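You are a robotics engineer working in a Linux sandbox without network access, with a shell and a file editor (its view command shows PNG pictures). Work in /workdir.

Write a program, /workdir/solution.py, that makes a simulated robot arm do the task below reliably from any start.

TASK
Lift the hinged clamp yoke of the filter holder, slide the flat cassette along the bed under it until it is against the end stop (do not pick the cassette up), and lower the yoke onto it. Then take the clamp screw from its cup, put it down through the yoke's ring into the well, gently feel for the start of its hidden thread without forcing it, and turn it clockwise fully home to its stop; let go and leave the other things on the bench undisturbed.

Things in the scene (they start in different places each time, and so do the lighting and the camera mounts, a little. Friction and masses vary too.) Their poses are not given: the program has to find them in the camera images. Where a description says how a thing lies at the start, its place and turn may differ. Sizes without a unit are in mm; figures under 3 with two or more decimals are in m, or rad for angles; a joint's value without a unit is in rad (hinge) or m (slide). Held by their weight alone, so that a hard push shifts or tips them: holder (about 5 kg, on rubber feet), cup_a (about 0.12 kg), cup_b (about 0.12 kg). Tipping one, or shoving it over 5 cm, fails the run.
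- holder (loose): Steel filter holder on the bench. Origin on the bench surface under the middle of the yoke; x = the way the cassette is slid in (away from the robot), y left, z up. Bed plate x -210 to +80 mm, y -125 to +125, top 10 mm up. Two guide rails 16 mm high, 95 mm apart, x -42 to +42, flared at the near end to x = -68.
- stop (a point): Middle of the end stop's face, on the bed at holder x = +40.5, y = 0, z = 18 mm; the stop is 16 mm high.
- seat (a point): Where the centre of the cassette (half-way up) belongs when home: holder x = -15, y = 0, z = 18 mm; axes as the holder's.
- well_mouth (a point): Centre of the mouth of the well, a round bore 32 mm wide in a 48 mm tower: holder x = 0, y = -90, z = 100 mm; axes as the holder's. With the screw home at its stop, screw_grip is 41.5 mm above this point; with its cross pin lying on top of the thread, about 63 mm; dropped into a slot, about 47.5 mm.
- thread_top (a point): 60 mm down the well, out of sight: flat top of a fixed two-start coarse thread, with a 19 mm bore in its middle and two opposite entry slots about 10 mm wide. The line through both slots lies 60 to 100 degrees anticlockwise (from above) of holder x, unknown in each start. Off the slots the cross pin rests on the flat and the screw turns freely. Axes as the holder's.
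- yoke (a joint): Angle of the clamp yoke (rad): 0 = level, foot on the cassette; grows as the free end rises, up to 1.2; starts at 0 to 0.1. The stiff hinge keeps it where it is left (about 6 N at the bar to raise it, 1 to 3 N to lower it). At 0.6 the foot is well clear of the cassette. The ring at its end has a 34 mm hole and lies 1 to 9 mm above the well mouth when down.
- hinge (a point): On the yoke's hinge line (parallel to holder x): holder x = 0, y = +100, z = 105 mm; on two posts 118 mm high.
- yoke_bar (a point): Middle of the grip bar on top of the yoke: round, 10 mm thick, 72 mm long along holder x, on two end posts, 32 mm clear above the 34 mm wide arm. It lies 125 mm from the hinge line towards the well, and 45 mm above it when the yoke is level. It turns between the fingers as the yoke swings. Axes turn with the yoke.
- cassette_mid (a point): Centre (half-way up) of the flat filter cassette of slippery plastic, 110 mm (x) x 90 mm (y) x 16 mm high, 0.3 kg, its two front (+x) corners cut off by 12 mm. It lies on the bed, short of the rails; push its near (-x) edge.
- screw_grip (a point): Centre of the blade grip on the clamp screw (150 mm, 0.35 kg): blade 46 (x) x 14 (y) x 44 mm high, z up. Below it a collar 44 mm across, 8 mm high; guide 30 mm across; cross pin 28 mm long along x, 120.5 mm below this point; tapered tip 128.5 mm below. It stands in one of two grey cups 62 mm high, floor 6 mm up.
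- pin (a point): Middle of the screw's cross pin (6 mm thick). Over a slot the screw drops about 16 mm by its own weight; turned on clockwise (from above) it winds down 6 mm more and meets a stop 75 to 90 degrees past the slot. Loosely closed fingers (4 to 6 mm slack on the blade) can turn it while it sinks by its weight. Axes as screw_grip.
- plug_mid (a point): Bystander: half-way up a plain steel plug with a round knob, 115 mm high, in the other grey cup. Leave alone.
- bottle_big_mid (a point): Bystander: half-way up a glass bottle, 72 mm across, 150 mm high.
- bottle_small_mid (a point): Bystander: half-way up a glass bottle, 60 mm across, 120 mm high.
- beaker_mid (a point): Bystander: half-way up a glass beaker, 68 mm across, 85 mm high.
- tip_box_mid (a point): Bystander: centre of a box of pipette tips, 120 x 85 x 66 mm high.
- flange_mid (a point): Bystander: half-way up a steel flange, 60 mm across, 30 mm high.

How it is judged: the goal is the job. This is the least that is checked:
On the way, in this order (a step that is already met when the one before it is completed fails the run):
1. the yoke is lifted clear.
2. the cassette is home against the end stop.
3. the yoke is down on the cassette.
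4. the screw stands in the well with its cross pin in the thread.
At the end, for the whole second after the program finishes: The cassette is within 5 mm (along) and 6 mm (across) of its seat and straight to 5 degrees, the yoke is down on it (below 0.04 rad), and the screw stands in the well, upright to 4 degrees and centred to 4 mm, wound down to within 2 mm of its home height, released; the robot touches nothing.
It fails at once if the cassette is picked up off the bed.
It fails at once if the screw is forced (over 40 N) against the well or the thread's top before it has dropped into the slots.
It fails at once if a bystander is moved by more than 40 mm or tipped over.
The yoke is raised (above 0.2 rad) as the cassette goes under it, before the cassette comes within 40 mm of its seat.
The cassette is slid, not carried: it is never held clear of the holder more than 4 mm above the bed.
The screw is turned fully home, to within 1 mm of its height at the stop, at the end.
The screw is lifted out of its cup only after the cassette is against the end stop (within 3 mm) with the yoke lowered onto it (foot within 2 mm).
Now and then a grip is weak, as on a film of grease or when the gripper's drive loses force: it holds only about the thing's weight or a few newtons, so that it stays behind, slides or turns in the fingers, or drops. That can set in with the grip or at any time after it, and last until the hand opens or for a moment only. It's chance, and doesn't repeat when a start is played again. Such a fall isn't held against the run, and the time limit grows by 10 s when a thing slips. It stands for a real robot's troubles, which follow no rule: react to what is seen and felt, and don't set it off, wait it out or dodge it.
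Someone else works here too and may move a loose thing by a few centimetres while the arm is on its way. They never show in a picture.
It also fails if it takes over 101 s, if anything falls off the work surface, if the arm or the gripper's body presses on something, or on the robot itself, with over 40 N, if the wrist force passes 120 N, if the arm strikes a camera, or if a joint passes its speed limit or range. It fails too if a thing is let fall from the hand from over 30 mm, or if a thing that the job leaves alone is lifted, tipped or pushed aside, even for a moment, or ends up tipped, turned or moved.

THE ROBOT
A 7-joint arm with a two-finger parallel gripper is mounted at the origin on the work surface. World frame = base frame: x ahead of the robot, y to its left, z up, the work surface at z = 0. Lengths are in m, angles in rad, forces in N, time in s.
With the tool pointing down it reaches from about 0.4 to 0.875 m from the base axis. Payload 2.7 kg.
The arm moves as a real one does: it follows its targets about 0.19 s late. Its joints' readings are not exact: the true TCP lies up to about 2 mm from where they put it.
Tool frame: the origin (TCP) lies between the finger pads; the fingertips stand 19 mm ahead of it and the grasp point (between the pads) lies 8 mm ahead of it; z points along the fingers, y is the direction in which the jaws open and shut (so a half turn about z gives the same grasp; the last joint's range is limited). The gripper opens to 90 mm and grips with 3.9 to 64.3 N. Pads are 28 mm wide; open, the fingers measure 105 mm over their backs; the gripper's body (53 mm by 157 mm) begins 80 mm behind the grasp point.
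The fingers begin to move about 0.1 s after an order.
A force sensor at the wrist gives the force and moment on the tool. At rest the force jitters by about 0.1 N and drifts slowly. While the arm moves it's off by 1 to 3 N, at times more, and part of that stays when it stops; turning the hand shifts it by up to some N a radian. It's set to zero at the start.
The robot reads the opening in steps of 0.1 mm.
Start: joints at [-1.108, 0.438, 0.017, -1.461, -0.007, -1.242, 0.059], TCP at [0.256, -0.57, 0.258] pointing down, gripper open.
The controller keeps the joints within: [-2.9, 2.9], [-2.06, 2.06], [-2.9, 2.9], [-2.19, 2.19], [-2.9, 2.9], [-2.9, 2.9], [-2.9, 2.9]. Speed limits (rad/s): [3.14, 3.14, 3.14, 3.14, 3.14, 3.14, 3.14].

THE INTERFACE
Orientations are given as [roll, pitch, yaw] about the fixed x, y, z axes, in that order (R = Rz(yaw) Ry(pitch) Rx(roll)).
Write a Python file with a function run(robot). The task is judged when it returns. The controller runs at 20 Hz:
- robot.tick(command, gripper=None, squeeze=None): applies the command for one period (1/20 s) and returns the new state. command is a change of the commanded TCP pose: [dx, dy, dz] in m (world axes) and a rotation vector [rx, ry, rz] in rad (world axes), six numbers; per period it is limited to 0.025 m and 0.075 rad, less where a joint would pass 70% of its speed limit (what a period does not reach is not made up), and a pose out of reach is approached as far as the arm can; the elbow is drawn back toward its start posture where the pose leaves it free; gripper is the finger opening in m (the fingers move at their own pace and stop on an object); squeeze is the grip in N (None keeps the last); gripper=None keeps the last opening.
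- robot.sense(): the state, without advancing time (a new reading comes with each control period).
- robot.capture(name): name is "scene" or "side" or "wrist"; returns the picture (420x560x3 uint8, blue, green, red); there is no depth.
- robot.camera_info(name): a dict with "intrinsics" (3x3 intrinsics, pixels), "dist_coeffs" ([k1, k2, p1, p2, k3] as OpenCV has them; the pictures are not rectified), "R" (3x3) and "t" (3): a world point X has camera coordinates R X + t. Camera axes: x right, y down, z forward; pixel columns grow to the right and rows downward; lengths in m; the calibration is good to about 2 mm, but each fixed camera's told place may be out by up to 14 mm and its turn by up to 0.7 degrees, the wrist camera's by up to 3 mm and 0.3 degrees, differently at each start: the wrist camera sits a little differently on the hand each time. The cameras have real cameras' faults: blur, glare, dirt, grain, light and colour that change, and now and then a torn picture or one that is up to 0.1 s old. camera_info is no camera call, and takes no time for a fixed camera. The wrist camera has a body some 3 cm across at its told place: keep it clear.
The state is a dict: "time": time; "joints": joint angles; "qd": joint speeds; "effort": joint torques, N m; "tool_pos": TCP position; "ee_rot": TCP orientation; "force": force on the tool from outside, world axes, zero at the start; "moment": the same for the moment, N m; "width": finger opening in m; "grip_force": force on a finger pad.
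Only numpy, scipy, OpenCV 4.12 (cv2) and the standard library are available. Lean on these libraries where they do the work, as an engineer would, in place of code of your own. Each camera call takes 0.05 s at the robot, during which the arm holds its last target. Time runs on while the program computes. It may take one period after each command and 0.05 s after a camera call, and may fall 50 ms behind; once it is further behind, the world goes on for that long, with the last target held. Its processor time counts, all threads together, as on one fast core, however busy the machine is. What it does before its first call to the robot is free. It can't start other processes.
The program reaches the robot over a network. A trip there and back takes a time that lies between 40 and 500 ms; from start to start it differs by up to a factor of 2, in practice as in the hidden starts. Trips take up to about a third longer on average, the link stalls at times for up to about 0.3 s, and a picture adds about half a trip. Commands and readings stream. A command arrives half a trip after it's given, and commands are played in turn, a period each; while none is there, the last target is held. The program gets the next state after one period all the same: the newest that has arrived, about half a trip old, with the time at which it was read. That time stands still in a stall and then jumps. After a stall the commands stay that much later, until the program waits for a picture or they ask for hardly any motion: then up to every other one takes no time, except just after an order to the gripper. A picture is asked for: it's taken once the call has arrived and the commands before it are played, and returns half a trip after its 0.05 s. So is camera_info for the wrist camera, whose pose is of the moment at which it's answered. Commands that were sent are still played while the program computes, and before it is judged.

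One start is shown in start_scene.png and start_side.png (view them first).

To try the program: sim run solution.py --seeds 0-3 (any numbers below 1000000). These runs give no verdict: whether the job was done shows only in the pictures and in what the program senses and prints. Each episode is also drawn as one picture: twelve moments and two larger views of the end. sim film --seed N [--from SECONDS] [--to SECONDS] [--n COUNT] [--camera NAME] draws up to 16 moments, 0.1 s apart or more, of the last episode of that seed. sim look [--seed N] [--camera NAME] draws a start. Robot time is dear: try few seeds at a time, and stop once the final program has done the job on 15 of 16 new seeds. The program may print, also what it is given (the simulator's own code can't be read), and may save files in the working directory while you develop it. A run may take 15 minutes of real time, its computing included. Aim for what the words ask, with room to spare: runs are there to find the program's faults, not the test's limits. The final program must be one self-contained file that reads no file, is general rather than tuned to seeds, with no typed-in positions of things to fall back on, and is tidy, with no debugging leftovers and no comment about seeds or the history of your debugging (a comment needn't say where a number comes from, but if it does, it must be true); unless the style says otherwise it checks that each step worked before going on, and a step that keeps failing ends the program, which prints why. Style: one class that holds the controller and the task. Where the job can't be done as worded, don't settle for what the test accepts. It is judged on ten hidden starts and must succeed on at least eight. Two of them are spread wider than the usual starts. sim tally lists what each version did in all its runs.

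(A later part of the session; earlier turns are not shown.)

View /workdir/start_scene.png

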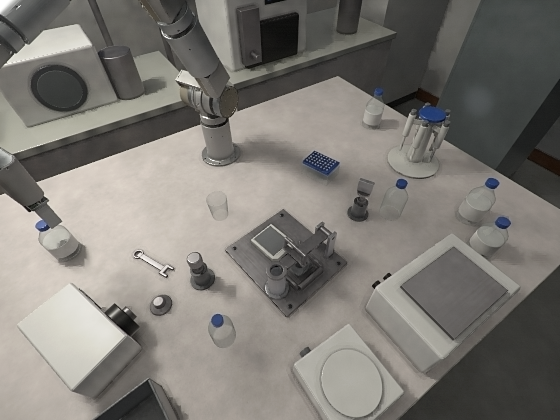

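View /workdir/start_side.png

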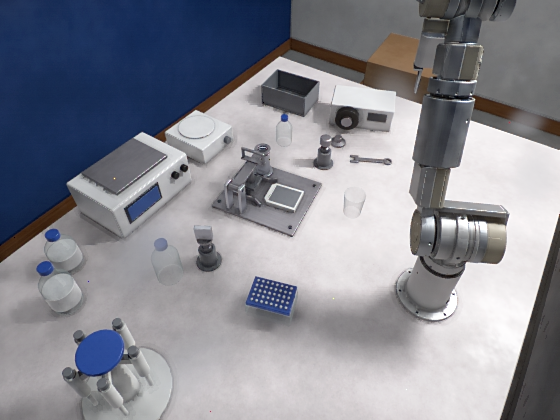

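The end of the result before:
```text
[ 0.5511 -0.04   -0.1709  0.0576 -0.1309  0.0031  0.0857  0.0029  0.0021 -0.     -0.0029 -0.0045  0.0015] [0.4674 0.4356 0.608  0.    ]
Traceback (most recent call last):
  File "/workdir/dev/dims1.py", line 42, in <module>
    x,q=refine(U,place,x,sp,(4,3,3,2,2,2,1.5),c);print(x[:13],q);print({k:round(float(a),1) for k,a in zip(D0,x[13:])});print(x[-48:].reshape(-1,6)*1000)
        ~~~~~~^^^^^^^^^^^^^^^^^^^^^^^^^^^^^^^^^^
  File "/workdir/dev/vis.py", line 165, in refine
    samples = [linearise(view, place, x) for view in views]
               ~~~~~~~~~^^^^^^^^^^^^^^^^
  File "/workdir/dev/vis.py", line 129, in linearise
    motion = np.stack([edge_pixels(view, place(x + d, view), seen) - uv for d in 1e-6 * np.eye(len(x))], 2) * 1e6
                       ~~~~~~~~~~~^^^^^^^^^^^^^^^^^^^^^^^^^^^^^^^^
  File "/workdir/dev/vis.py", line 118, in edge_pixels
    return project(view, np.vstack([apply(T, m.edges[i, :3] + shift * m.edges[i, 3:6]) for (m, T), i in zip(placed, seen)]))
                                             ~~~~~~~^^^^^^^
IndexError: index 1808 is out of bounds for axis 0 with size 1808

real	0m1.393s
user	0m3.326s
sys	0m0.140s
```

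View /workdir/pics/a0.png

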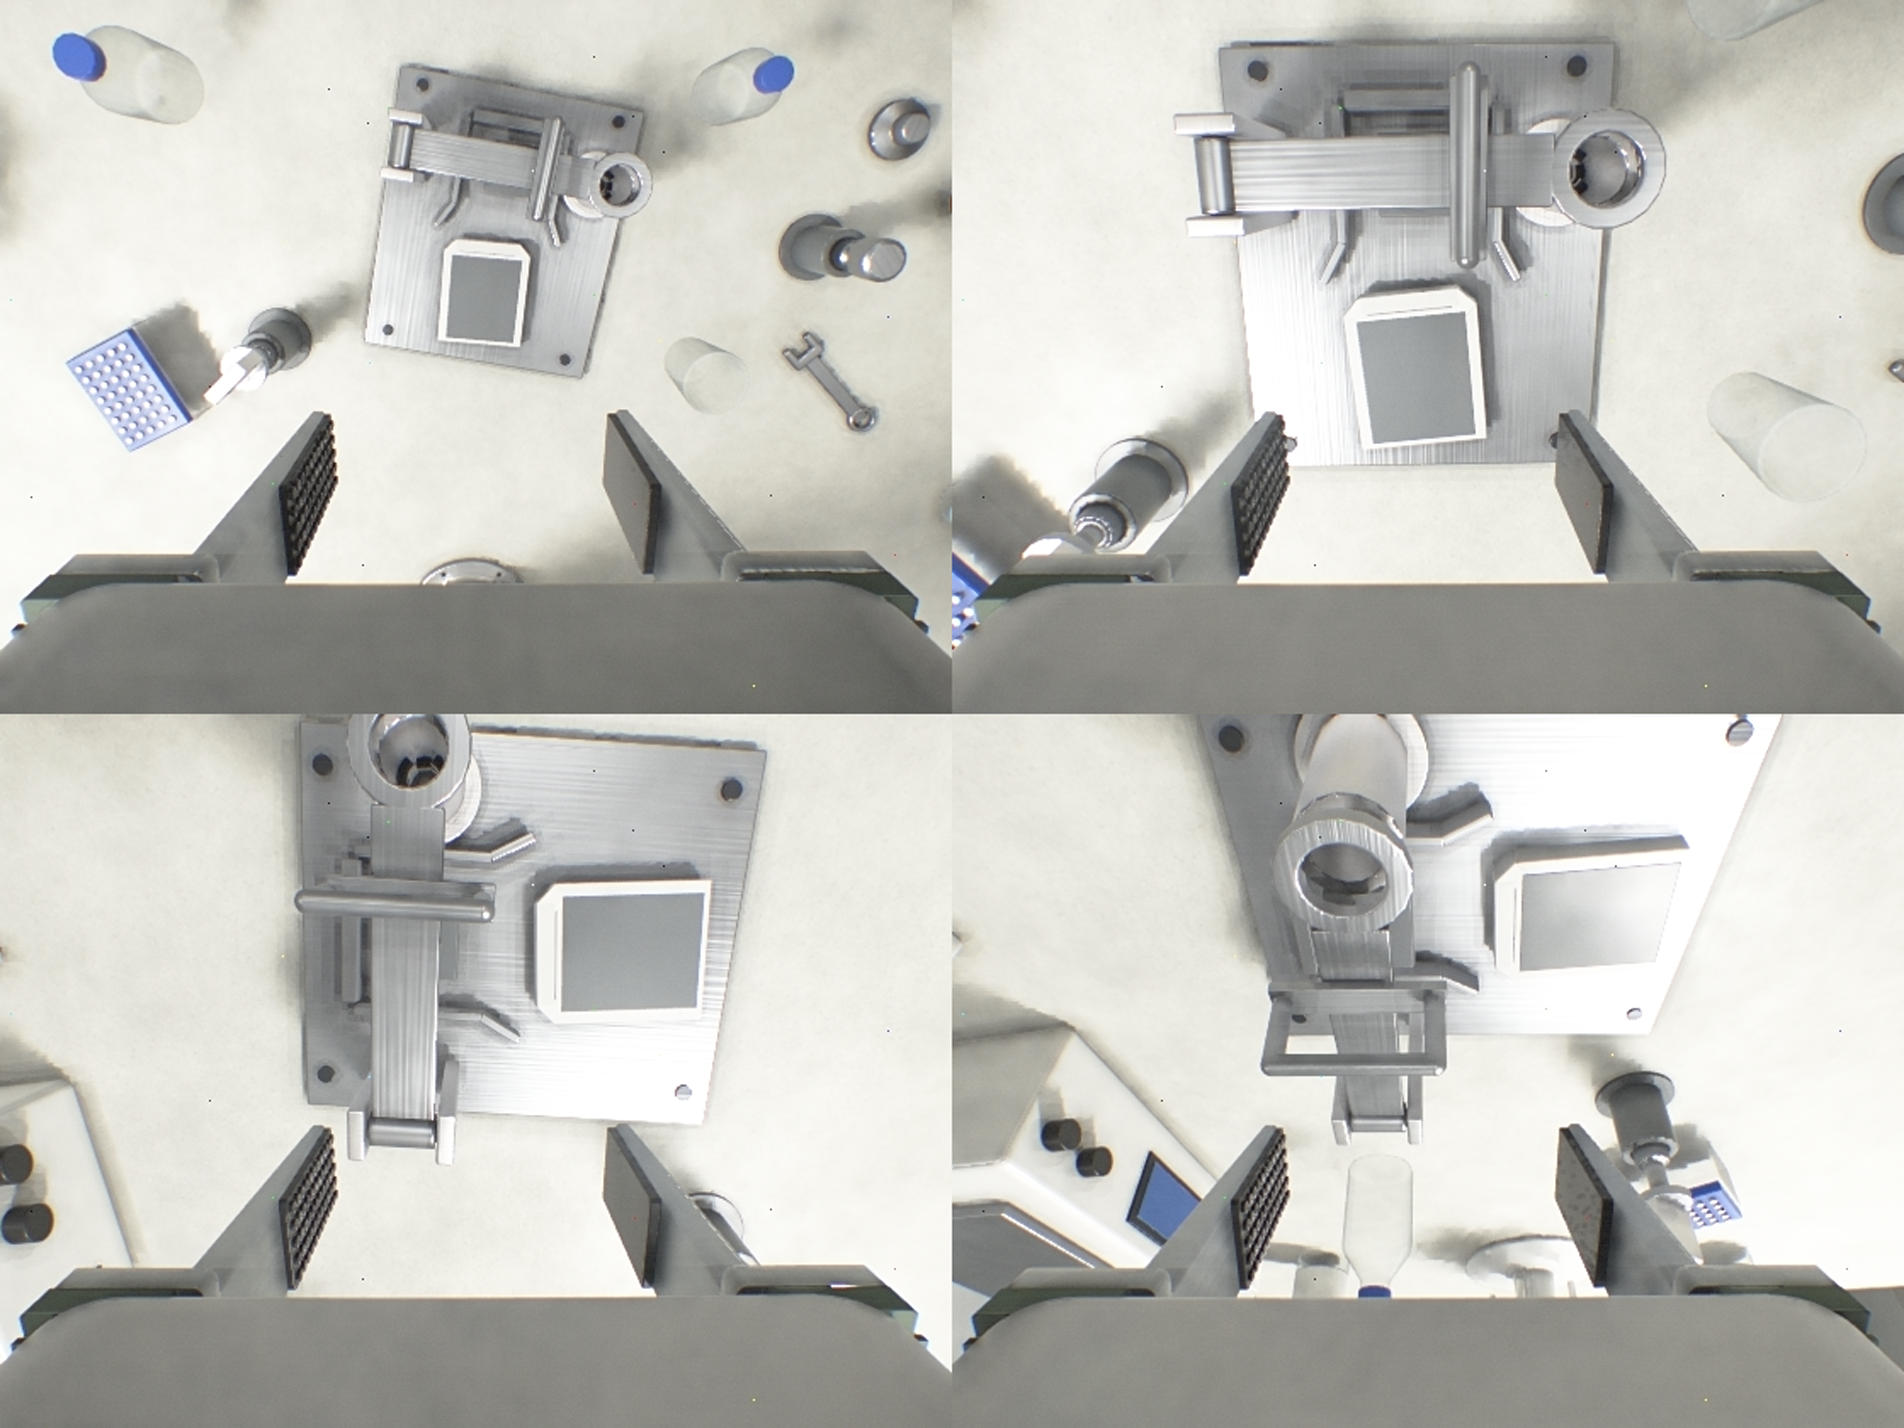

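```bash
cd /workdir && sed -i 's|int(length / step))|int(length / step + 0.317))|' dev/vis.py && export OPENBLAS_NUM_THREADS=1 && time python3 dev/dims1.py
```

View /workdir/pics/a0.png

```text
[ 0.551  -0.0401 -0.1716  0.0606 -0.1309  0.0032  0.0863  0.0028  0.0018 -0.0001 -0.0036 -0.0044  0.0013] [0.4664 0.4369 0.6065 0.    ]
[ 0.5511 -0.0399 -0.1745  0.0777 -0.1305  0.0034  0.0869  0.0026  0.0027  0.0005 -0.0017 -0.0029 -0.0008] [0.5944 0.5682 0.726  0.    ]
{'bx0': -190.8, 'bx1': 65.6, 'by': 100.6, 'br': 6.2, 'bh': 12.3, 'px0': 19.6, 'px1': 28.5, 'py': 14.2, 'tr': 23.8, 'fr': 33.9, 'fh': 16.1, 'rw': 53.5, 'sx': 50.9, 'sy': 44.9, 'az0': -1.8, 'az1': 4.6, 'ro': 27.1, 'rz0': -6.1, 'rz1': 4.7, 'hr': 10.7, 'cpx': 42.1, 'cpy': 8.6, 'cpz': 9.9, 'ftx': 25.1, 'fty': 30.6, 'ftz': -74.4, 'wx0': -51.1, 'wx1': 38.9, 'wy': 36.9, 'fx': -69.1, 'fy': 62.5, 'bl': 38.0}
[[ 0.1068 -0.0664  0.2557 -0.074   0.2283 -0.0465]
 [ 0.2736 -0.122   0.756  -0.4518  0.909  -0.5111]
 [ 0.2366 -0.469   0.0148  0.9736  0.2999  0.0279]
 [-0.1163  0.2521  0.1437 -1.3055  0.0941 -0.4775]
 [-0.5989  0.1811 -0.1309 -0.0492 -0.5197 -0.2461]
 [ 1.0135  0.143  -1.497   0.7128  0.7945  0.812 ]
 [-0.1156  0.6746  0.3012 -0.9394 -0.9022  0.9648]
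 [-0.6607 -0.4408  0.179   0.8957 -1.3176 -0.6322]]
cam in tool [ 0.086   0.0004 -0.161 ]

real	0m6.680s
user	0m6.608s
sys	0m0.177s
```

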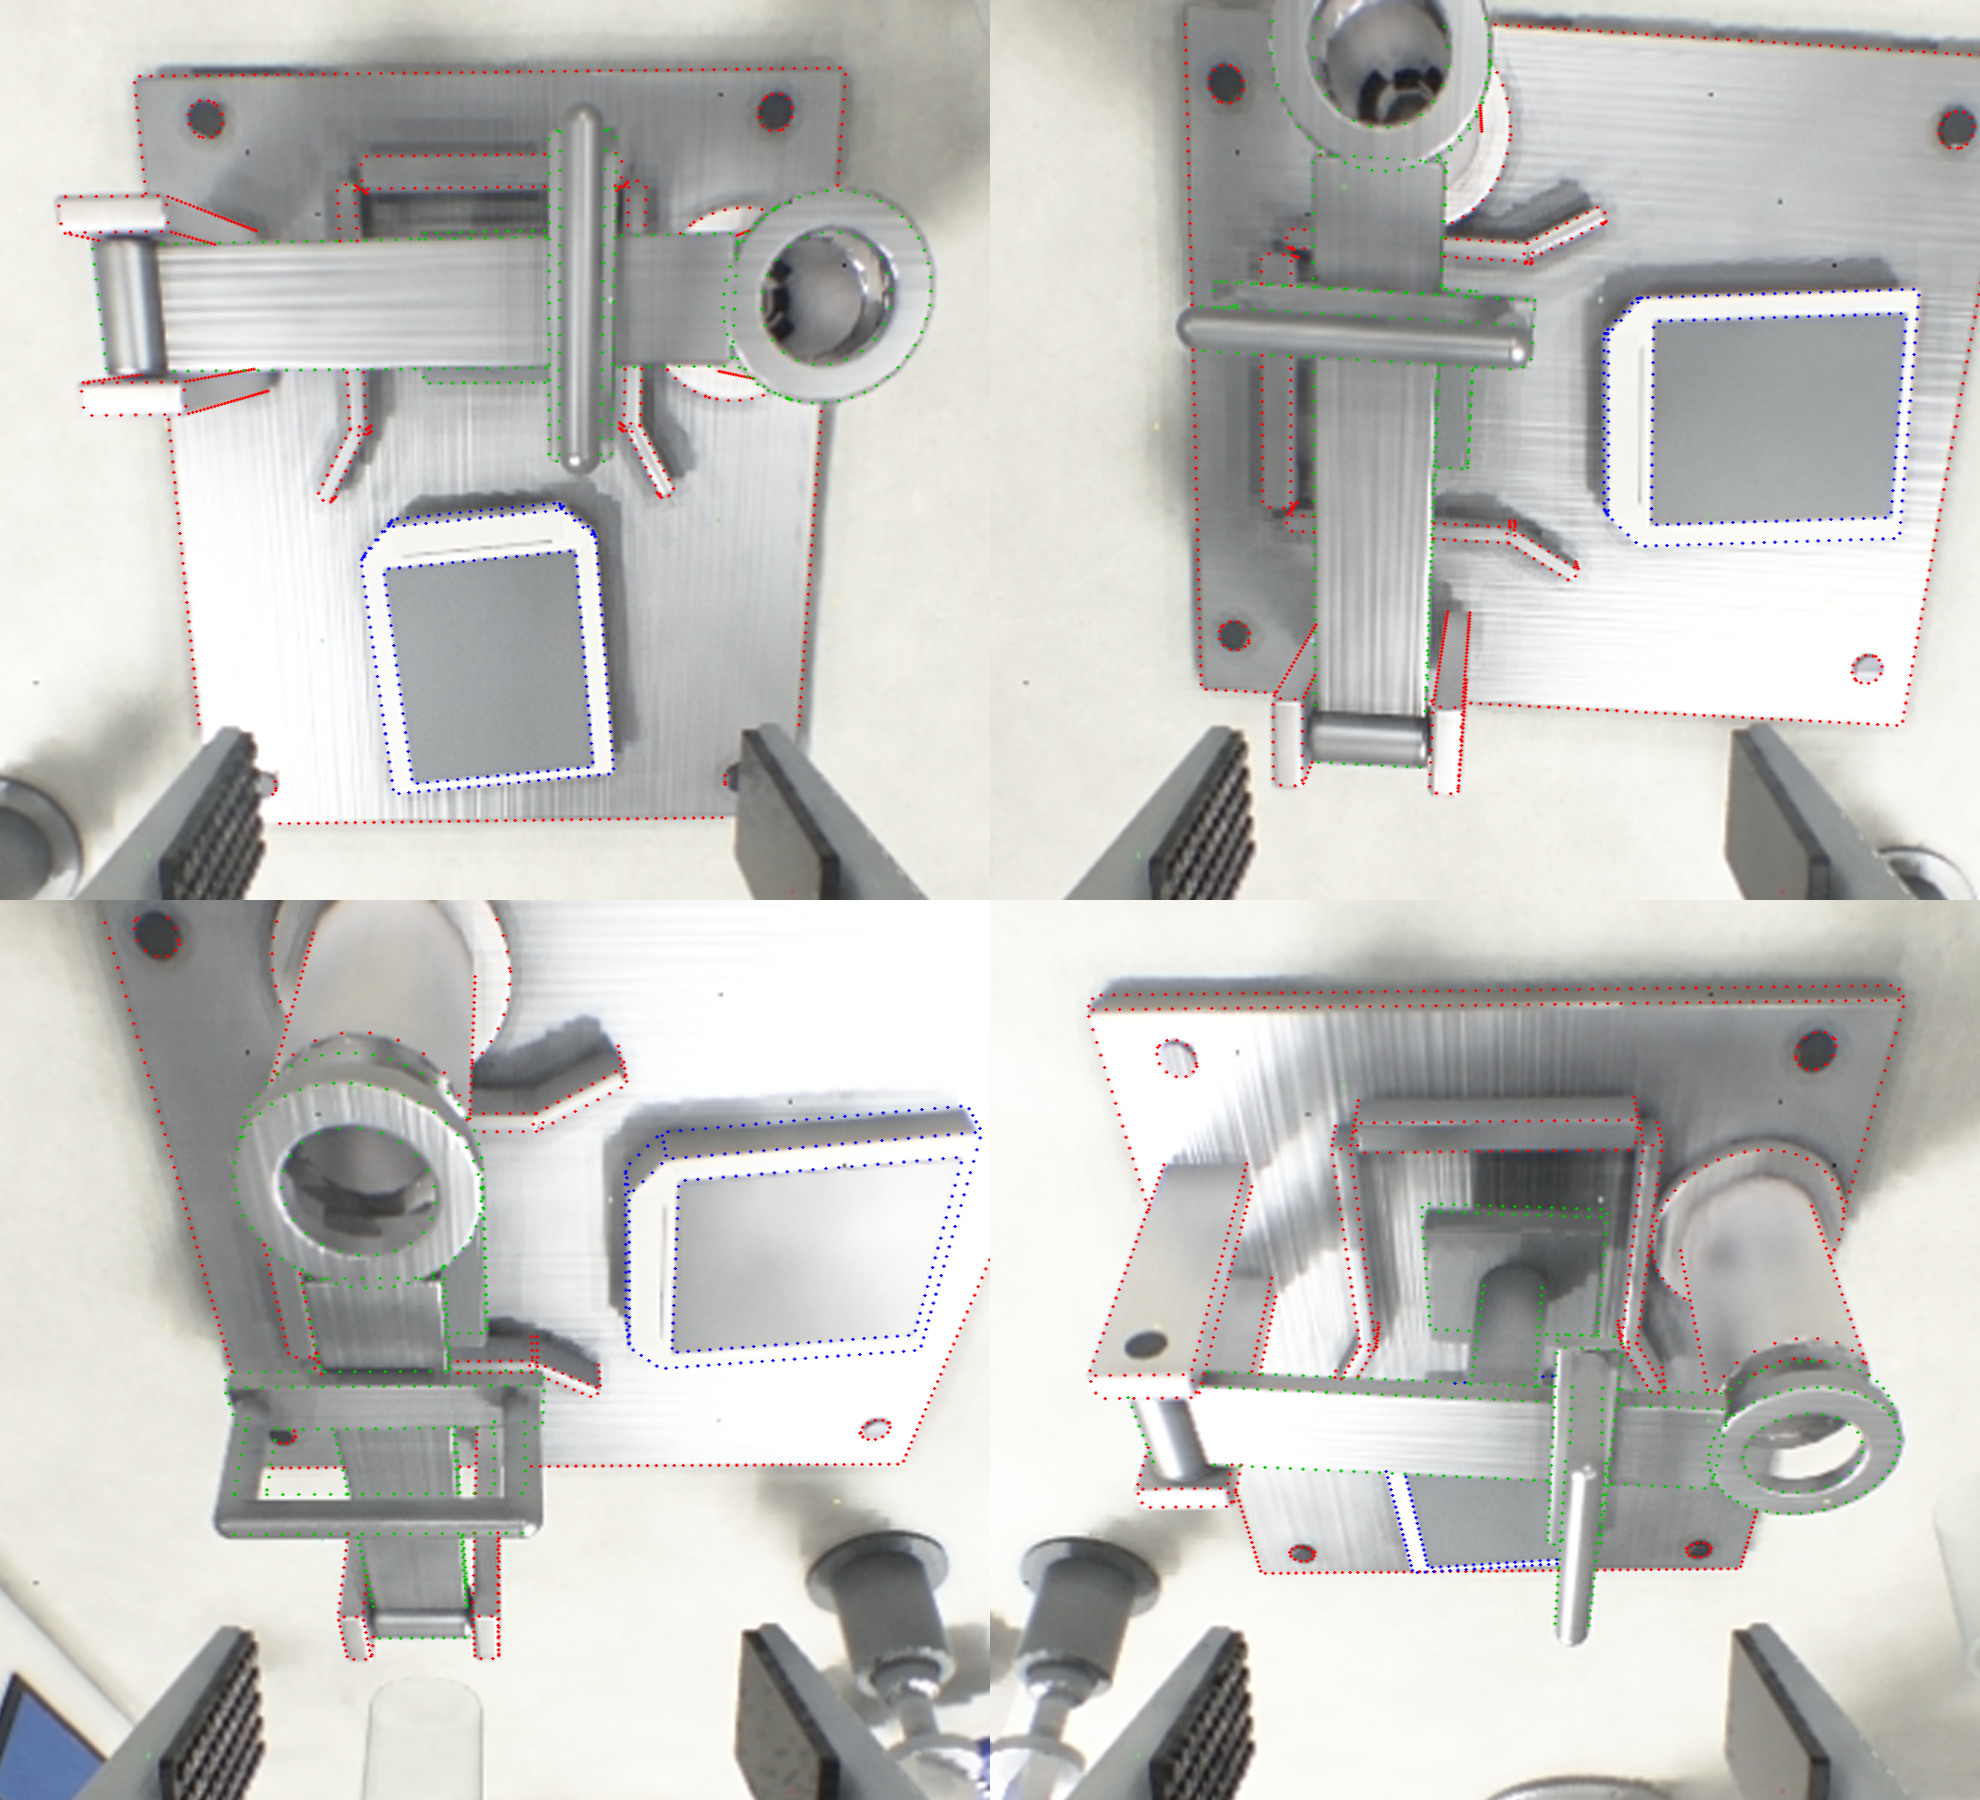

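```bash
cd /workdir && cat > dev/dims2.py <<'E'
from dims1 import *
x1=pickle.load(open('dev/d/x1.pkl','rb')); he=pose(*x1[7:13])@HE
print(np.linalg.inv(he))
E0=dict(cb=35,ch=6,cr=23,ci=17,nr=8,g1=-58,kr=20,k0=92,k1=117,pr=15)
@functools.lru_cache(200)
def M2(t):
    d=SimpleNamespace(**dict(zip(E0,t)))
    cup=union(cylinder(0,0,d.cb,0,d.ch),cylinder(0,0,d.cr,d.ch,62,caps=(1,)),cylinder(0,0,d.ci,6,62,hole=True))
    sc=union(box(-23,23,-7,7,-22,22,step=2),cylinder(0,0,22,-30,-22),cylinder(0,0,d.nr,d.g1,-30,caps=()),cylinder(0,0,15,-90,d.g1,caps=(1,)))
    pl=union(cylinder(0,0,d.kr,d.k0,d.k1),cylinder(0,0,d.pr,6,80,caps=()))
    return cup,sc,pl
def pl2(x,v):
    cup,sc,pl=M2(tuple(x[12:12+len(E0)])); cw=he@np.linalg.inv(v.tool)
    if v.k==12: return [(cup,cw@pose(x[8],x[9])),(pl,cw@pose(x[10],x[11])),(grip(90),he)]
    cw=pose(*x[12+len(E0):].reshape(-1,3)[v.k-8])@cw
    return [(cup,cw@pose(x[0],x[1])),(sc,cw@pose(*x[2:8])),(grip(90),he)]
def bk(k,u,v,z):
    cw=he@np.linalg.inv(V[k].tool);ci=dict(V[k].info,R=cw[:3,:3],t=cw[:3,3]);return back(ci,(np.array([u,v])+.5)/1.7-.5,z)[0]
c=bk(8,478,213,.006);a=bk(8,469,181,.1565);b=bk(8,494,286,.1565);m=(a+b)/2
p=bk(12,(1265-1000)/5*1.7+225*1.7,(285/5+20)*1.7,.006);print(c,m,p)
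x=np.r_[c[:2],m[:2],.1345,0,0,np.arctan2(*(a-b)[1::-1]),p[:2],p[:2],list(E0.values()),np.zeros(12)]
sp=[.005]*4+[.001,.04,.04,.05]+[.005]*4+[2]*len(E0)+[.001]*12
x,q=refine(V[8:13],pl2,x,sp,(6,5,4,3,3,2,2,2,1.5));print(x[:12],q,{k:round(float(a),1) for k,a in zip(E0,x[12:])},x[-12:])
ims=[draw(v,pl2(x,v),5,(225,330,20,215)) for v in V[8:13]]
sheet(ims[:3]+ims[4:],4,'pics/a0.png')
# fingers
F0=dict(pw=12.6,pz0=-30,pz1=19,pt=2.7,b0=7,b1=16,fw=12.6,tip=19.5,bx=26.5,bz=-72)
@functools.lru_cache(200)
def M3(t,w):
    d=SimpleNamespace(**dict(zip(F0,t)));h=w/2
    f=lambda s,**k:prism([(s*(h+d.pt),d.tip),(s*(h+d.b0),d.tip),(s*(h+d.b1),-50),(s*(h+d.pt),-50)][::s][::-1],-d.fw,d.fw,axis='x',step=2,**k)
    return union(f(1),f(-1),box(-d.pw,d.pw,h,h+d.pt,d.pz0,d.pz1,step=2),box(-d.pw,d.pw,-h-d.pt,-h,d.pz0,d.pz1,step=2),box(-d.bx,d.bx,-60,60,-140,d.bz,caps=(1,),step=2),box(-23,23,h+3,h+40,-72,-52,weight=0),box(-23,23,-h-40,-h-3,-72,-52,weight=0))
pl3=lambda x,v:[(M3(tuple(x),v.width*1000),he)]
x,q=refine([V[k] for k in(0,6,7,9,10)],pl3,list(F0.values()),[2]*len(F0),(4,3,3,2,2,1.5));print({k:round(float(a),2) for k,a in zip(F0,x)},q)
sheet([draw(V[k],pl3(x,V[k]),5,(110,450,230,360)) for k in(0,7)],1,'pics/a1.png')
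E
export OPENBLAS_NUM_THREADS=1 && time python3 dev/dims2.py
```

View /workdir/pics/a0.png

View /workdir/pics/a1.png

```text
[[ 0.     -0.9608 -0.2771  0.086 ]
 [ 1.     -0.0009  0.0032  0.0004]
 [-0.0034 -0.2771  0.9608 -0.161 ]
 [ 0.      0.      0.      1.    ]]
[0.3655 0.218  0.006 ] [0.3669 0.2165 0.1565] [ 0.4756 -0.3777  0.006 ]
[ 0.3677  0.2156  0.3669  0.2153  0.134  -0.0139  0.0043  2.3399  0.472  -0.3738  0.4712 -0.373 ] [0.706  0.5044 0.    ] {'cb': 36.4, 'ch': 2.6, 'cr': 24.0, 'ci': 16.8, 'nr': 8.2, 'g1': -58.4, 'kr': 19.6, 'k0': 92.8, 'k1': 117.0, 'pr': 14.8} [-0.0006 -0.0004 -0.0001  0.0005 -0.0008 -0.      0.0006  0.0006  0.0005  0.0001 -0.0007 -0.0002]
{'pw': 13.71, 'pz0': -31.93, 'pz1': 15.96, 'pt': 2.84, 'b0': 7.02, 'b1': 11.45, 'fw': 13.66, 'tip': 19.3, 'bx': 26.38, 'bz': -73.09} [0.5169]

real	0m2.697s
user	0m2.631s
sys	0m0.250s
```

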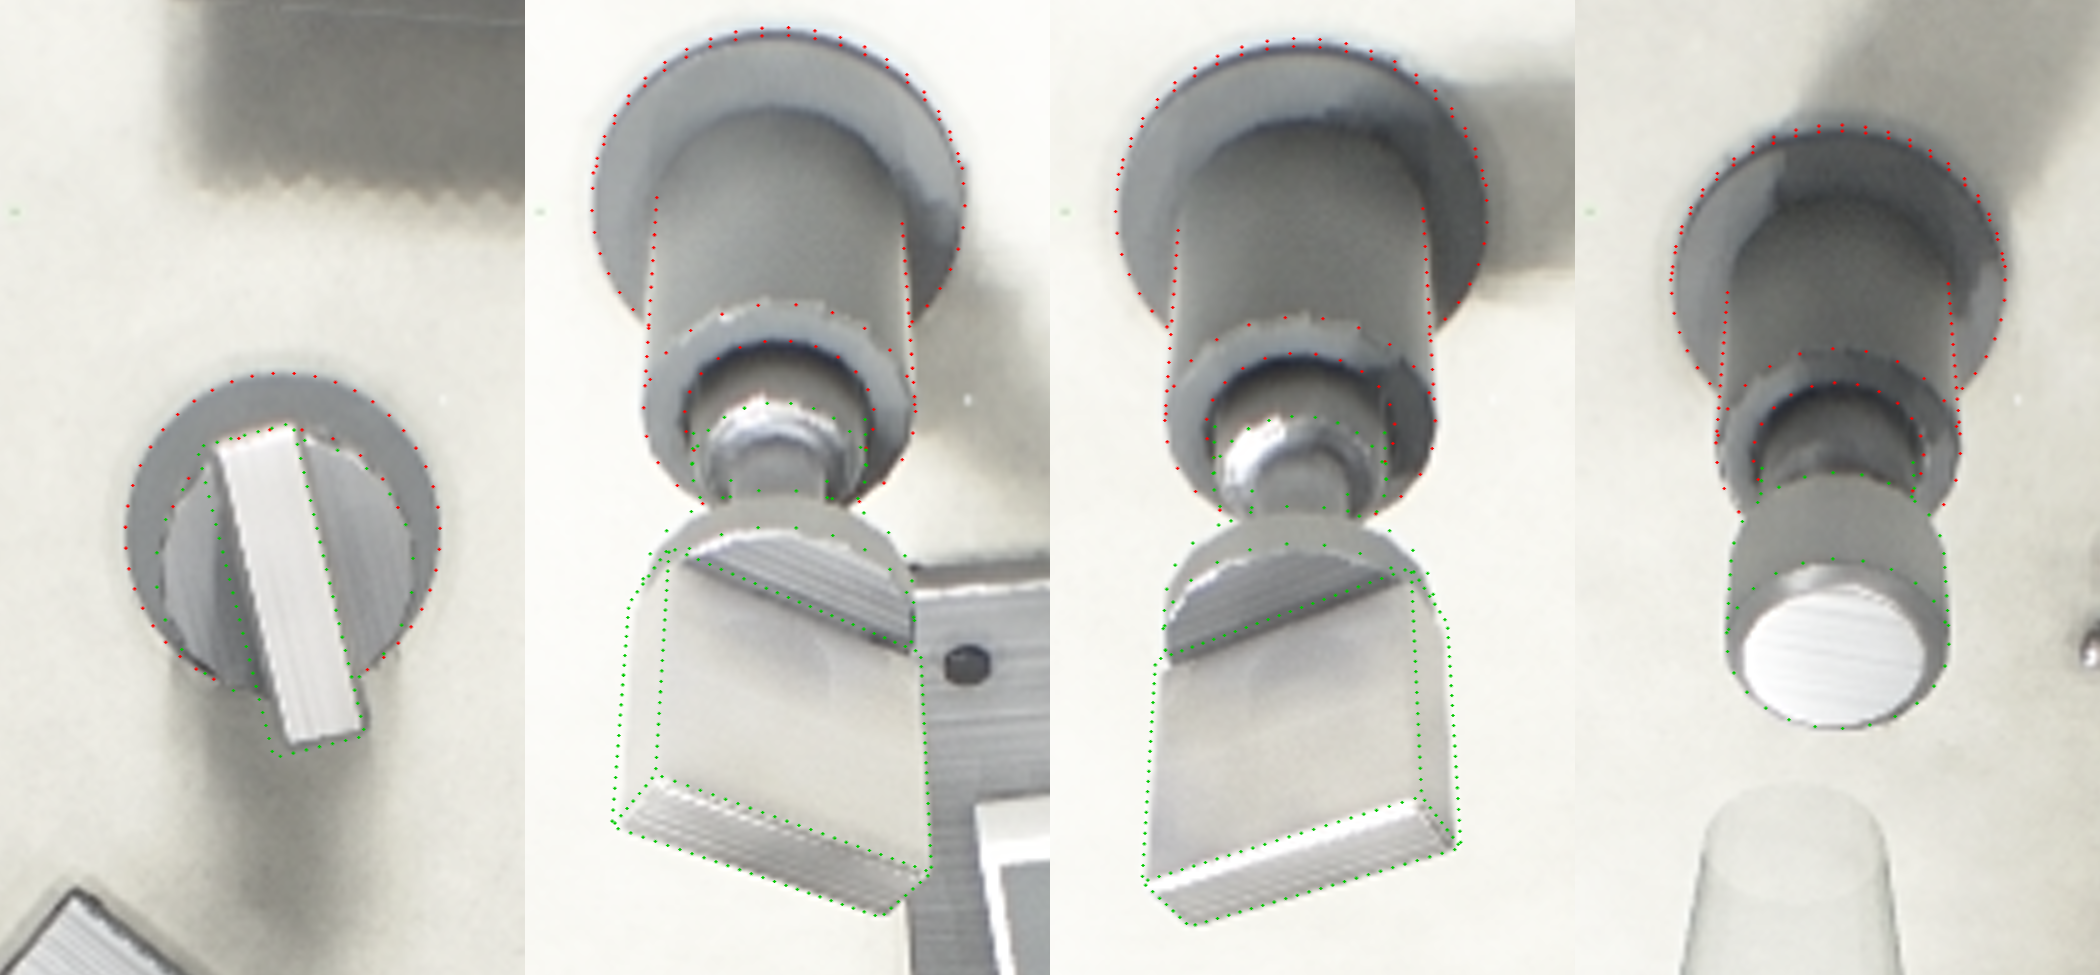

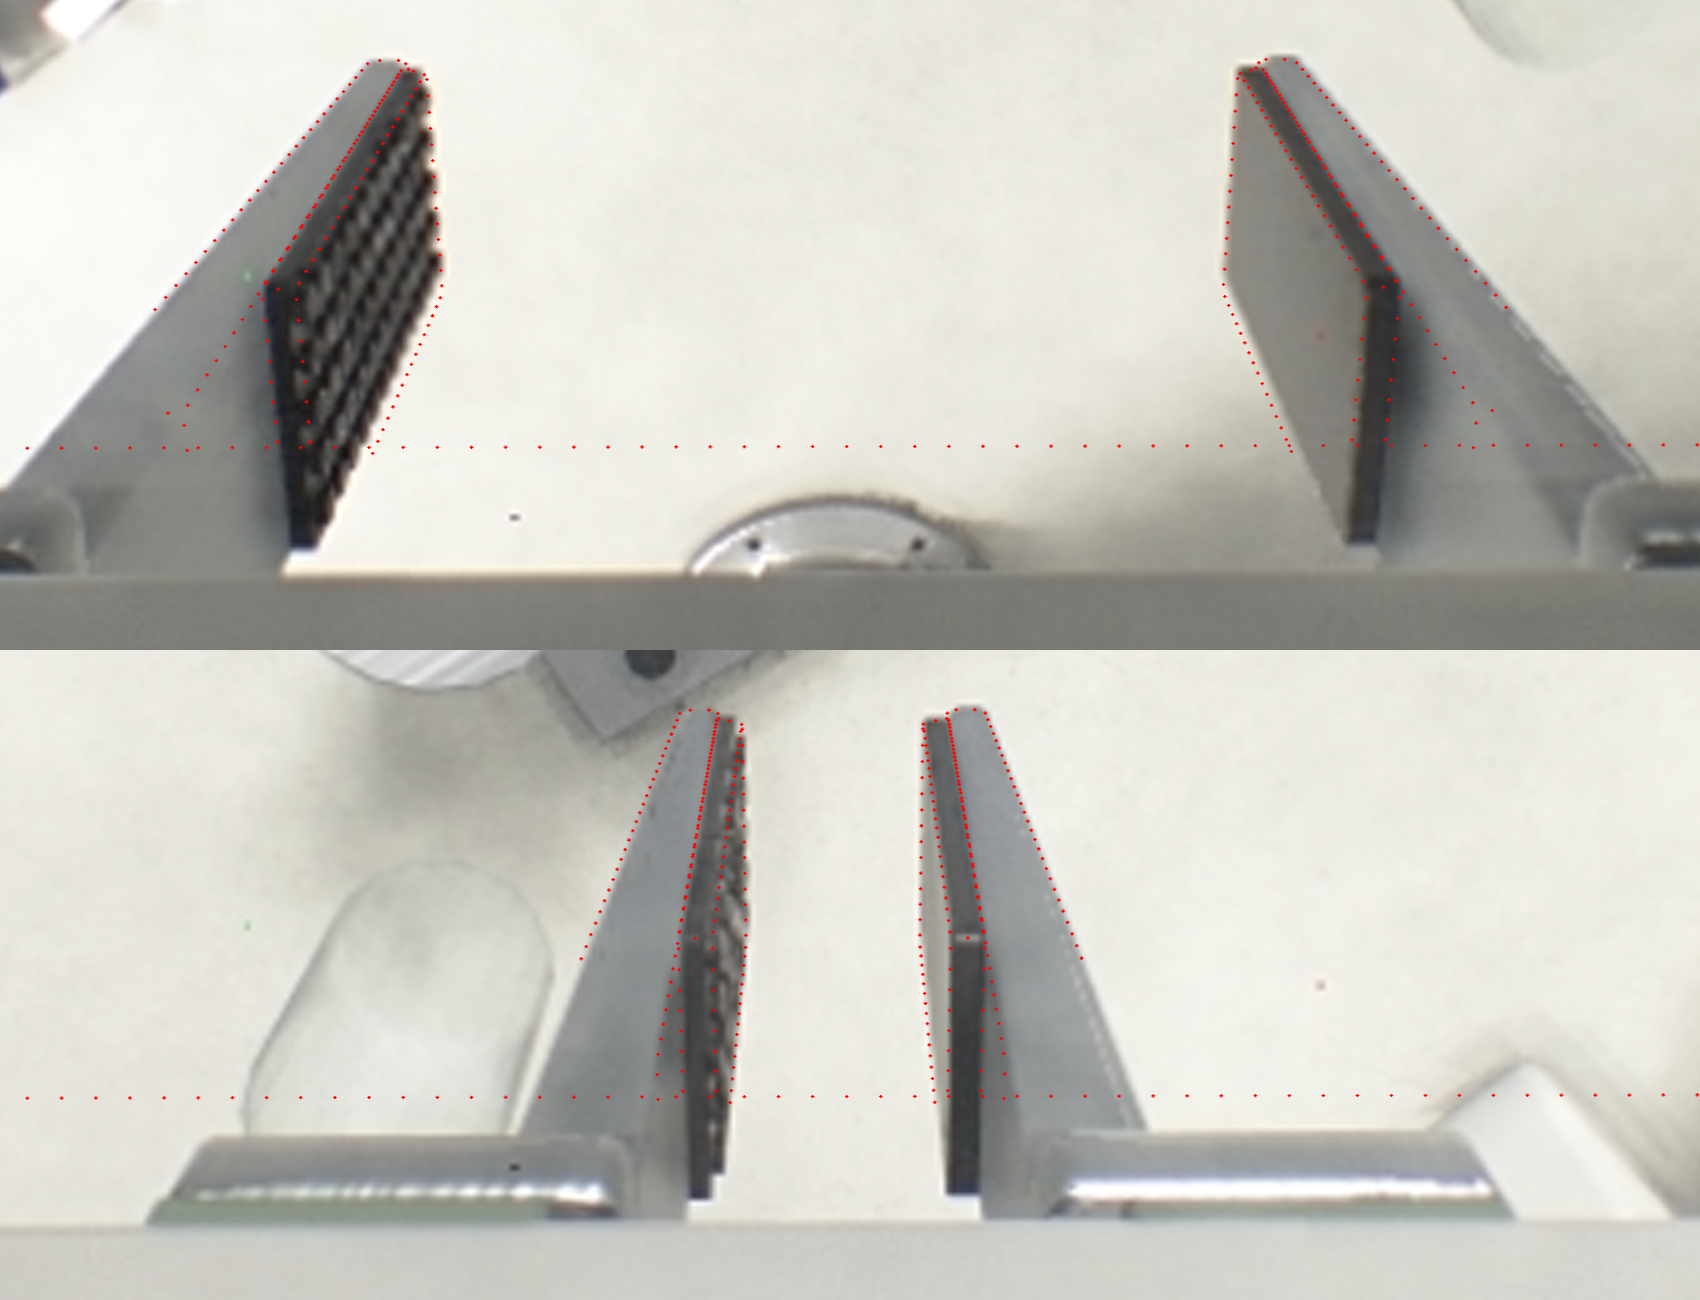

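```bash
cd /workdir && ls . dev dev/d && sim tally; cat > dev/dims3.py <<'E'
from dims1 import *
x1=pickle.load(open('dev/d/x1.pkl','rb')); he=pose(*x1[7:13])@HE
F0=dict(pw=13.5,pv=12,pz0=-31,pz1=16,pt=2.8,b0=7,b1=11.7,fw=13.6,tip=19.3,bz=-84.5,pi=0)
@functools.lru_cache(200)
def M3(t,w):
    d=SimpleNamespace(**dict(zip(F0,t)));h=w/2
    f=lambda s,**k:prism([(s*(h+d.pt),d.tip),(s*(h+d.b0),d.tip),(s*(h+d.b1),-60),(s*(h+d.pt),-60)][::s][::-1],-d.pv+1,d.fw,axis='x',step=2,**k)
    return union(f(1),f(-1),box(-d.pv,d.pw,h+d.pi,h+d.pt,d.pz0,d.pz1,step=2),box(-d.pv,d.pw,-h-d.pt,-h-d.pi,d.pz0,d.pz1,step=2),box(-26.5,26.5,-40,40,-140,d.bz,caps=(1,),step=2),box(-26,26,-78,78,-140,d.bz-1,weight=0),box(-18,18,h+3,h+30,-85,-66,weight=0),box(-18,18,-h-30,-h-3,-85,-66,weight=0))
pl3=lambda x,v:[(M3(tuple(x),v.width*1000),he)]
x,q=refine([V[k] for k in(0,1,7,9,10)],pl3,list(F0.values()),[2]*len(F0),(3,3,2,2,1.5,1.5));print({k:round(float(a),2) for k,a in zip(F0,x)},q,[v.width for v in V])
sheet([draw(V[k],pl3(x,V[k]),5,(110,450,230,360)) for k in(0,7)],1,'pics/a1.png')
E
export OPENBLAS_NUM_THREADS=1 && python3 dev/dims3.py
```

View /workdir/pics/a1.png

```text
.:
dev
pics
start_scene.png
start_side.png

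dev:
common.py
d
dims1.py
dims2.py
draw.py
probe1.py
probe2.py
v1.py
v2.py
v3.py
v4.py
v5.py
v6.py
vis.py

dev/d:
p1.pkl
p2.pkl
x1.pkl
version 1, dev/probe1.py: 1 runs, on seeds 0; peak wrist force 1 N, highest fall 0 mm, largest shift of a thing to be left alone 0 mm
version 2, dev/probe2.py: 1 runs, on seeds 0; peak wrist force 2 N, highest fall 0 mm, largest shift of a thing to be left alone 0 mm
The program as it stands hasn't run.
{'pw': 13.73, 'pv': 11.21, 'pz0': -32.36, 'pz1': 16.06, 'pt': 2.72, 'b0': 7.0, 'b1': 11.94, 'fw': 13.87, 'tip': 18.68, 'bz': -84.47, 'pi': 0.12} [0.6249] [0.08964799999999999, 0.08964799999999999, 0.08964799999999999, 0.08964799999999999, 0.08964799999999999, 0.08964799999999999, 0.000416, 0.019968, 0.08964799999999999, 0.08964799999999999, 0.08964799999999999, 0.08964799999999999, 0.08964799999999999]
```

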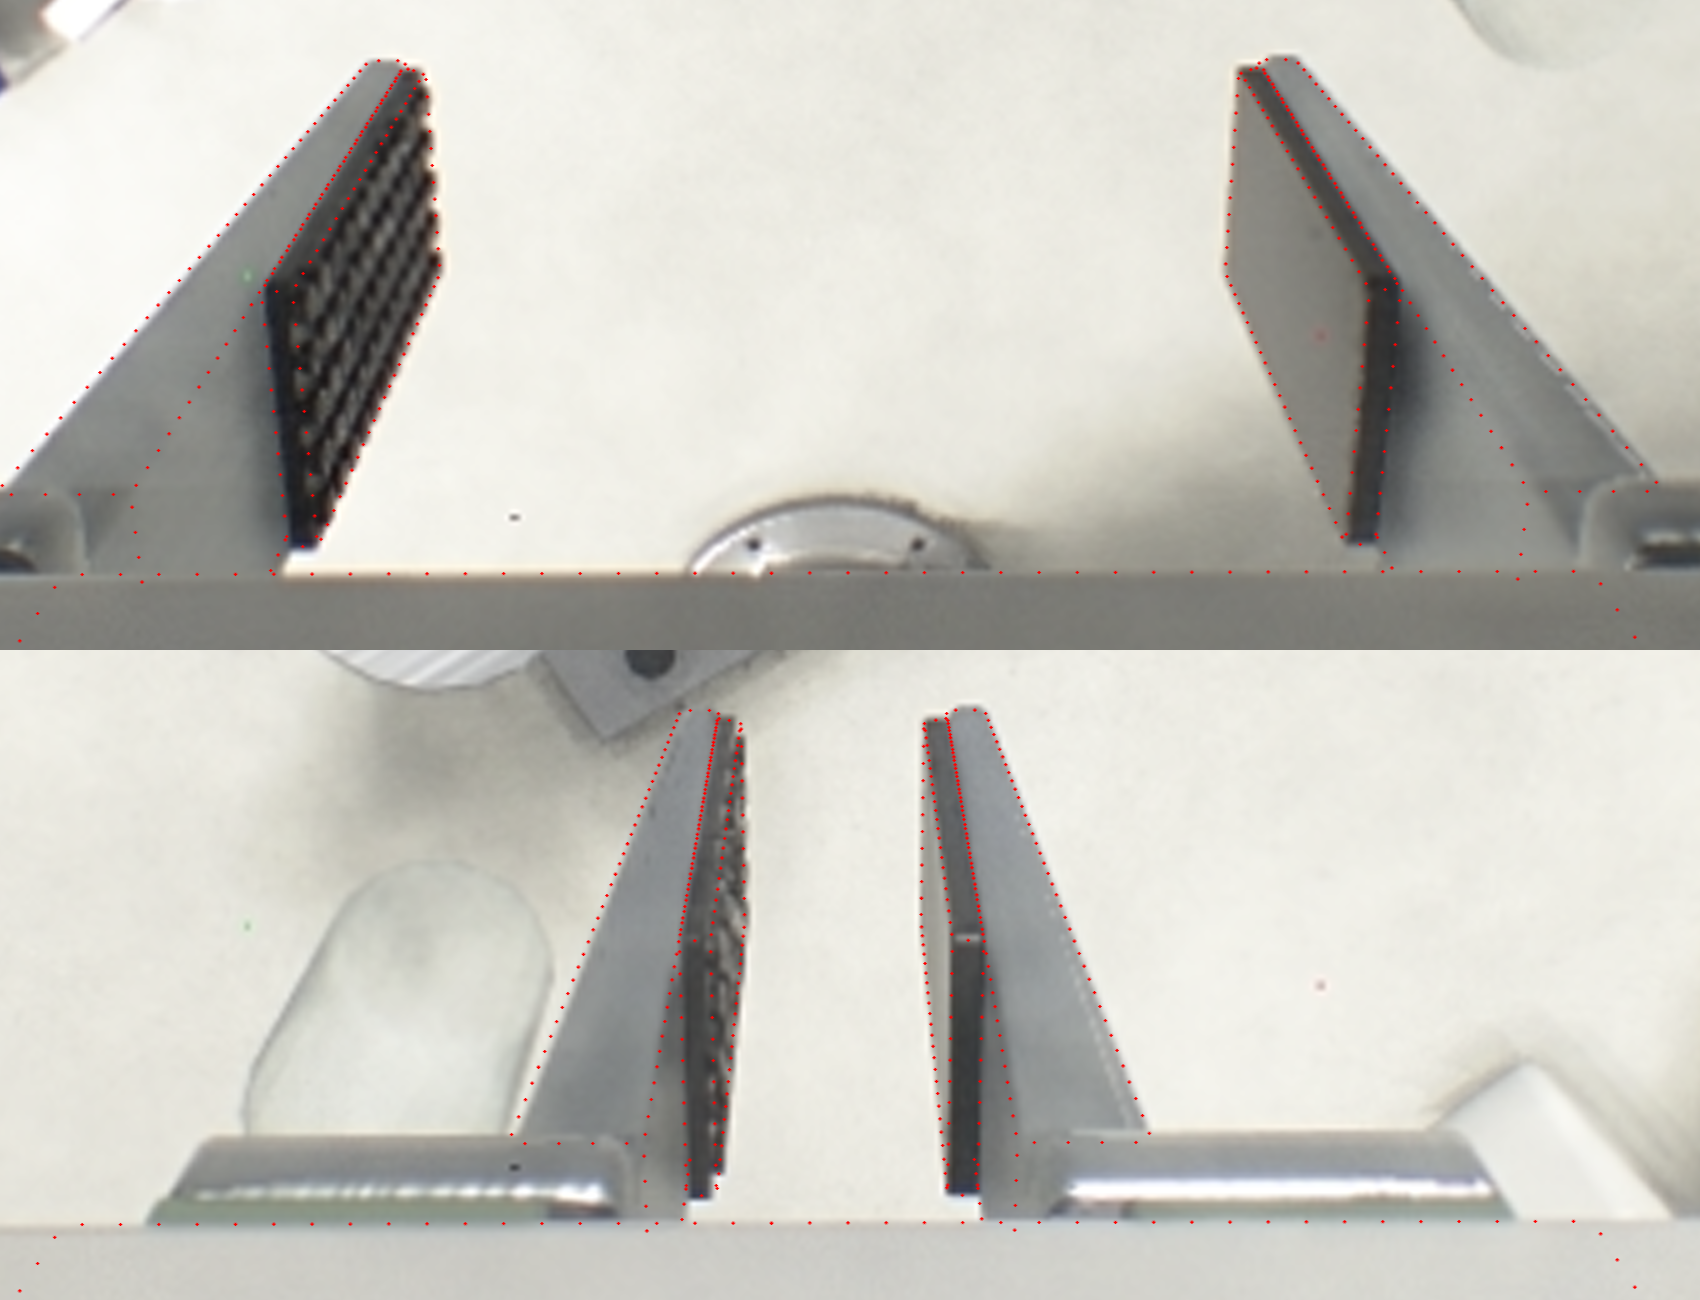

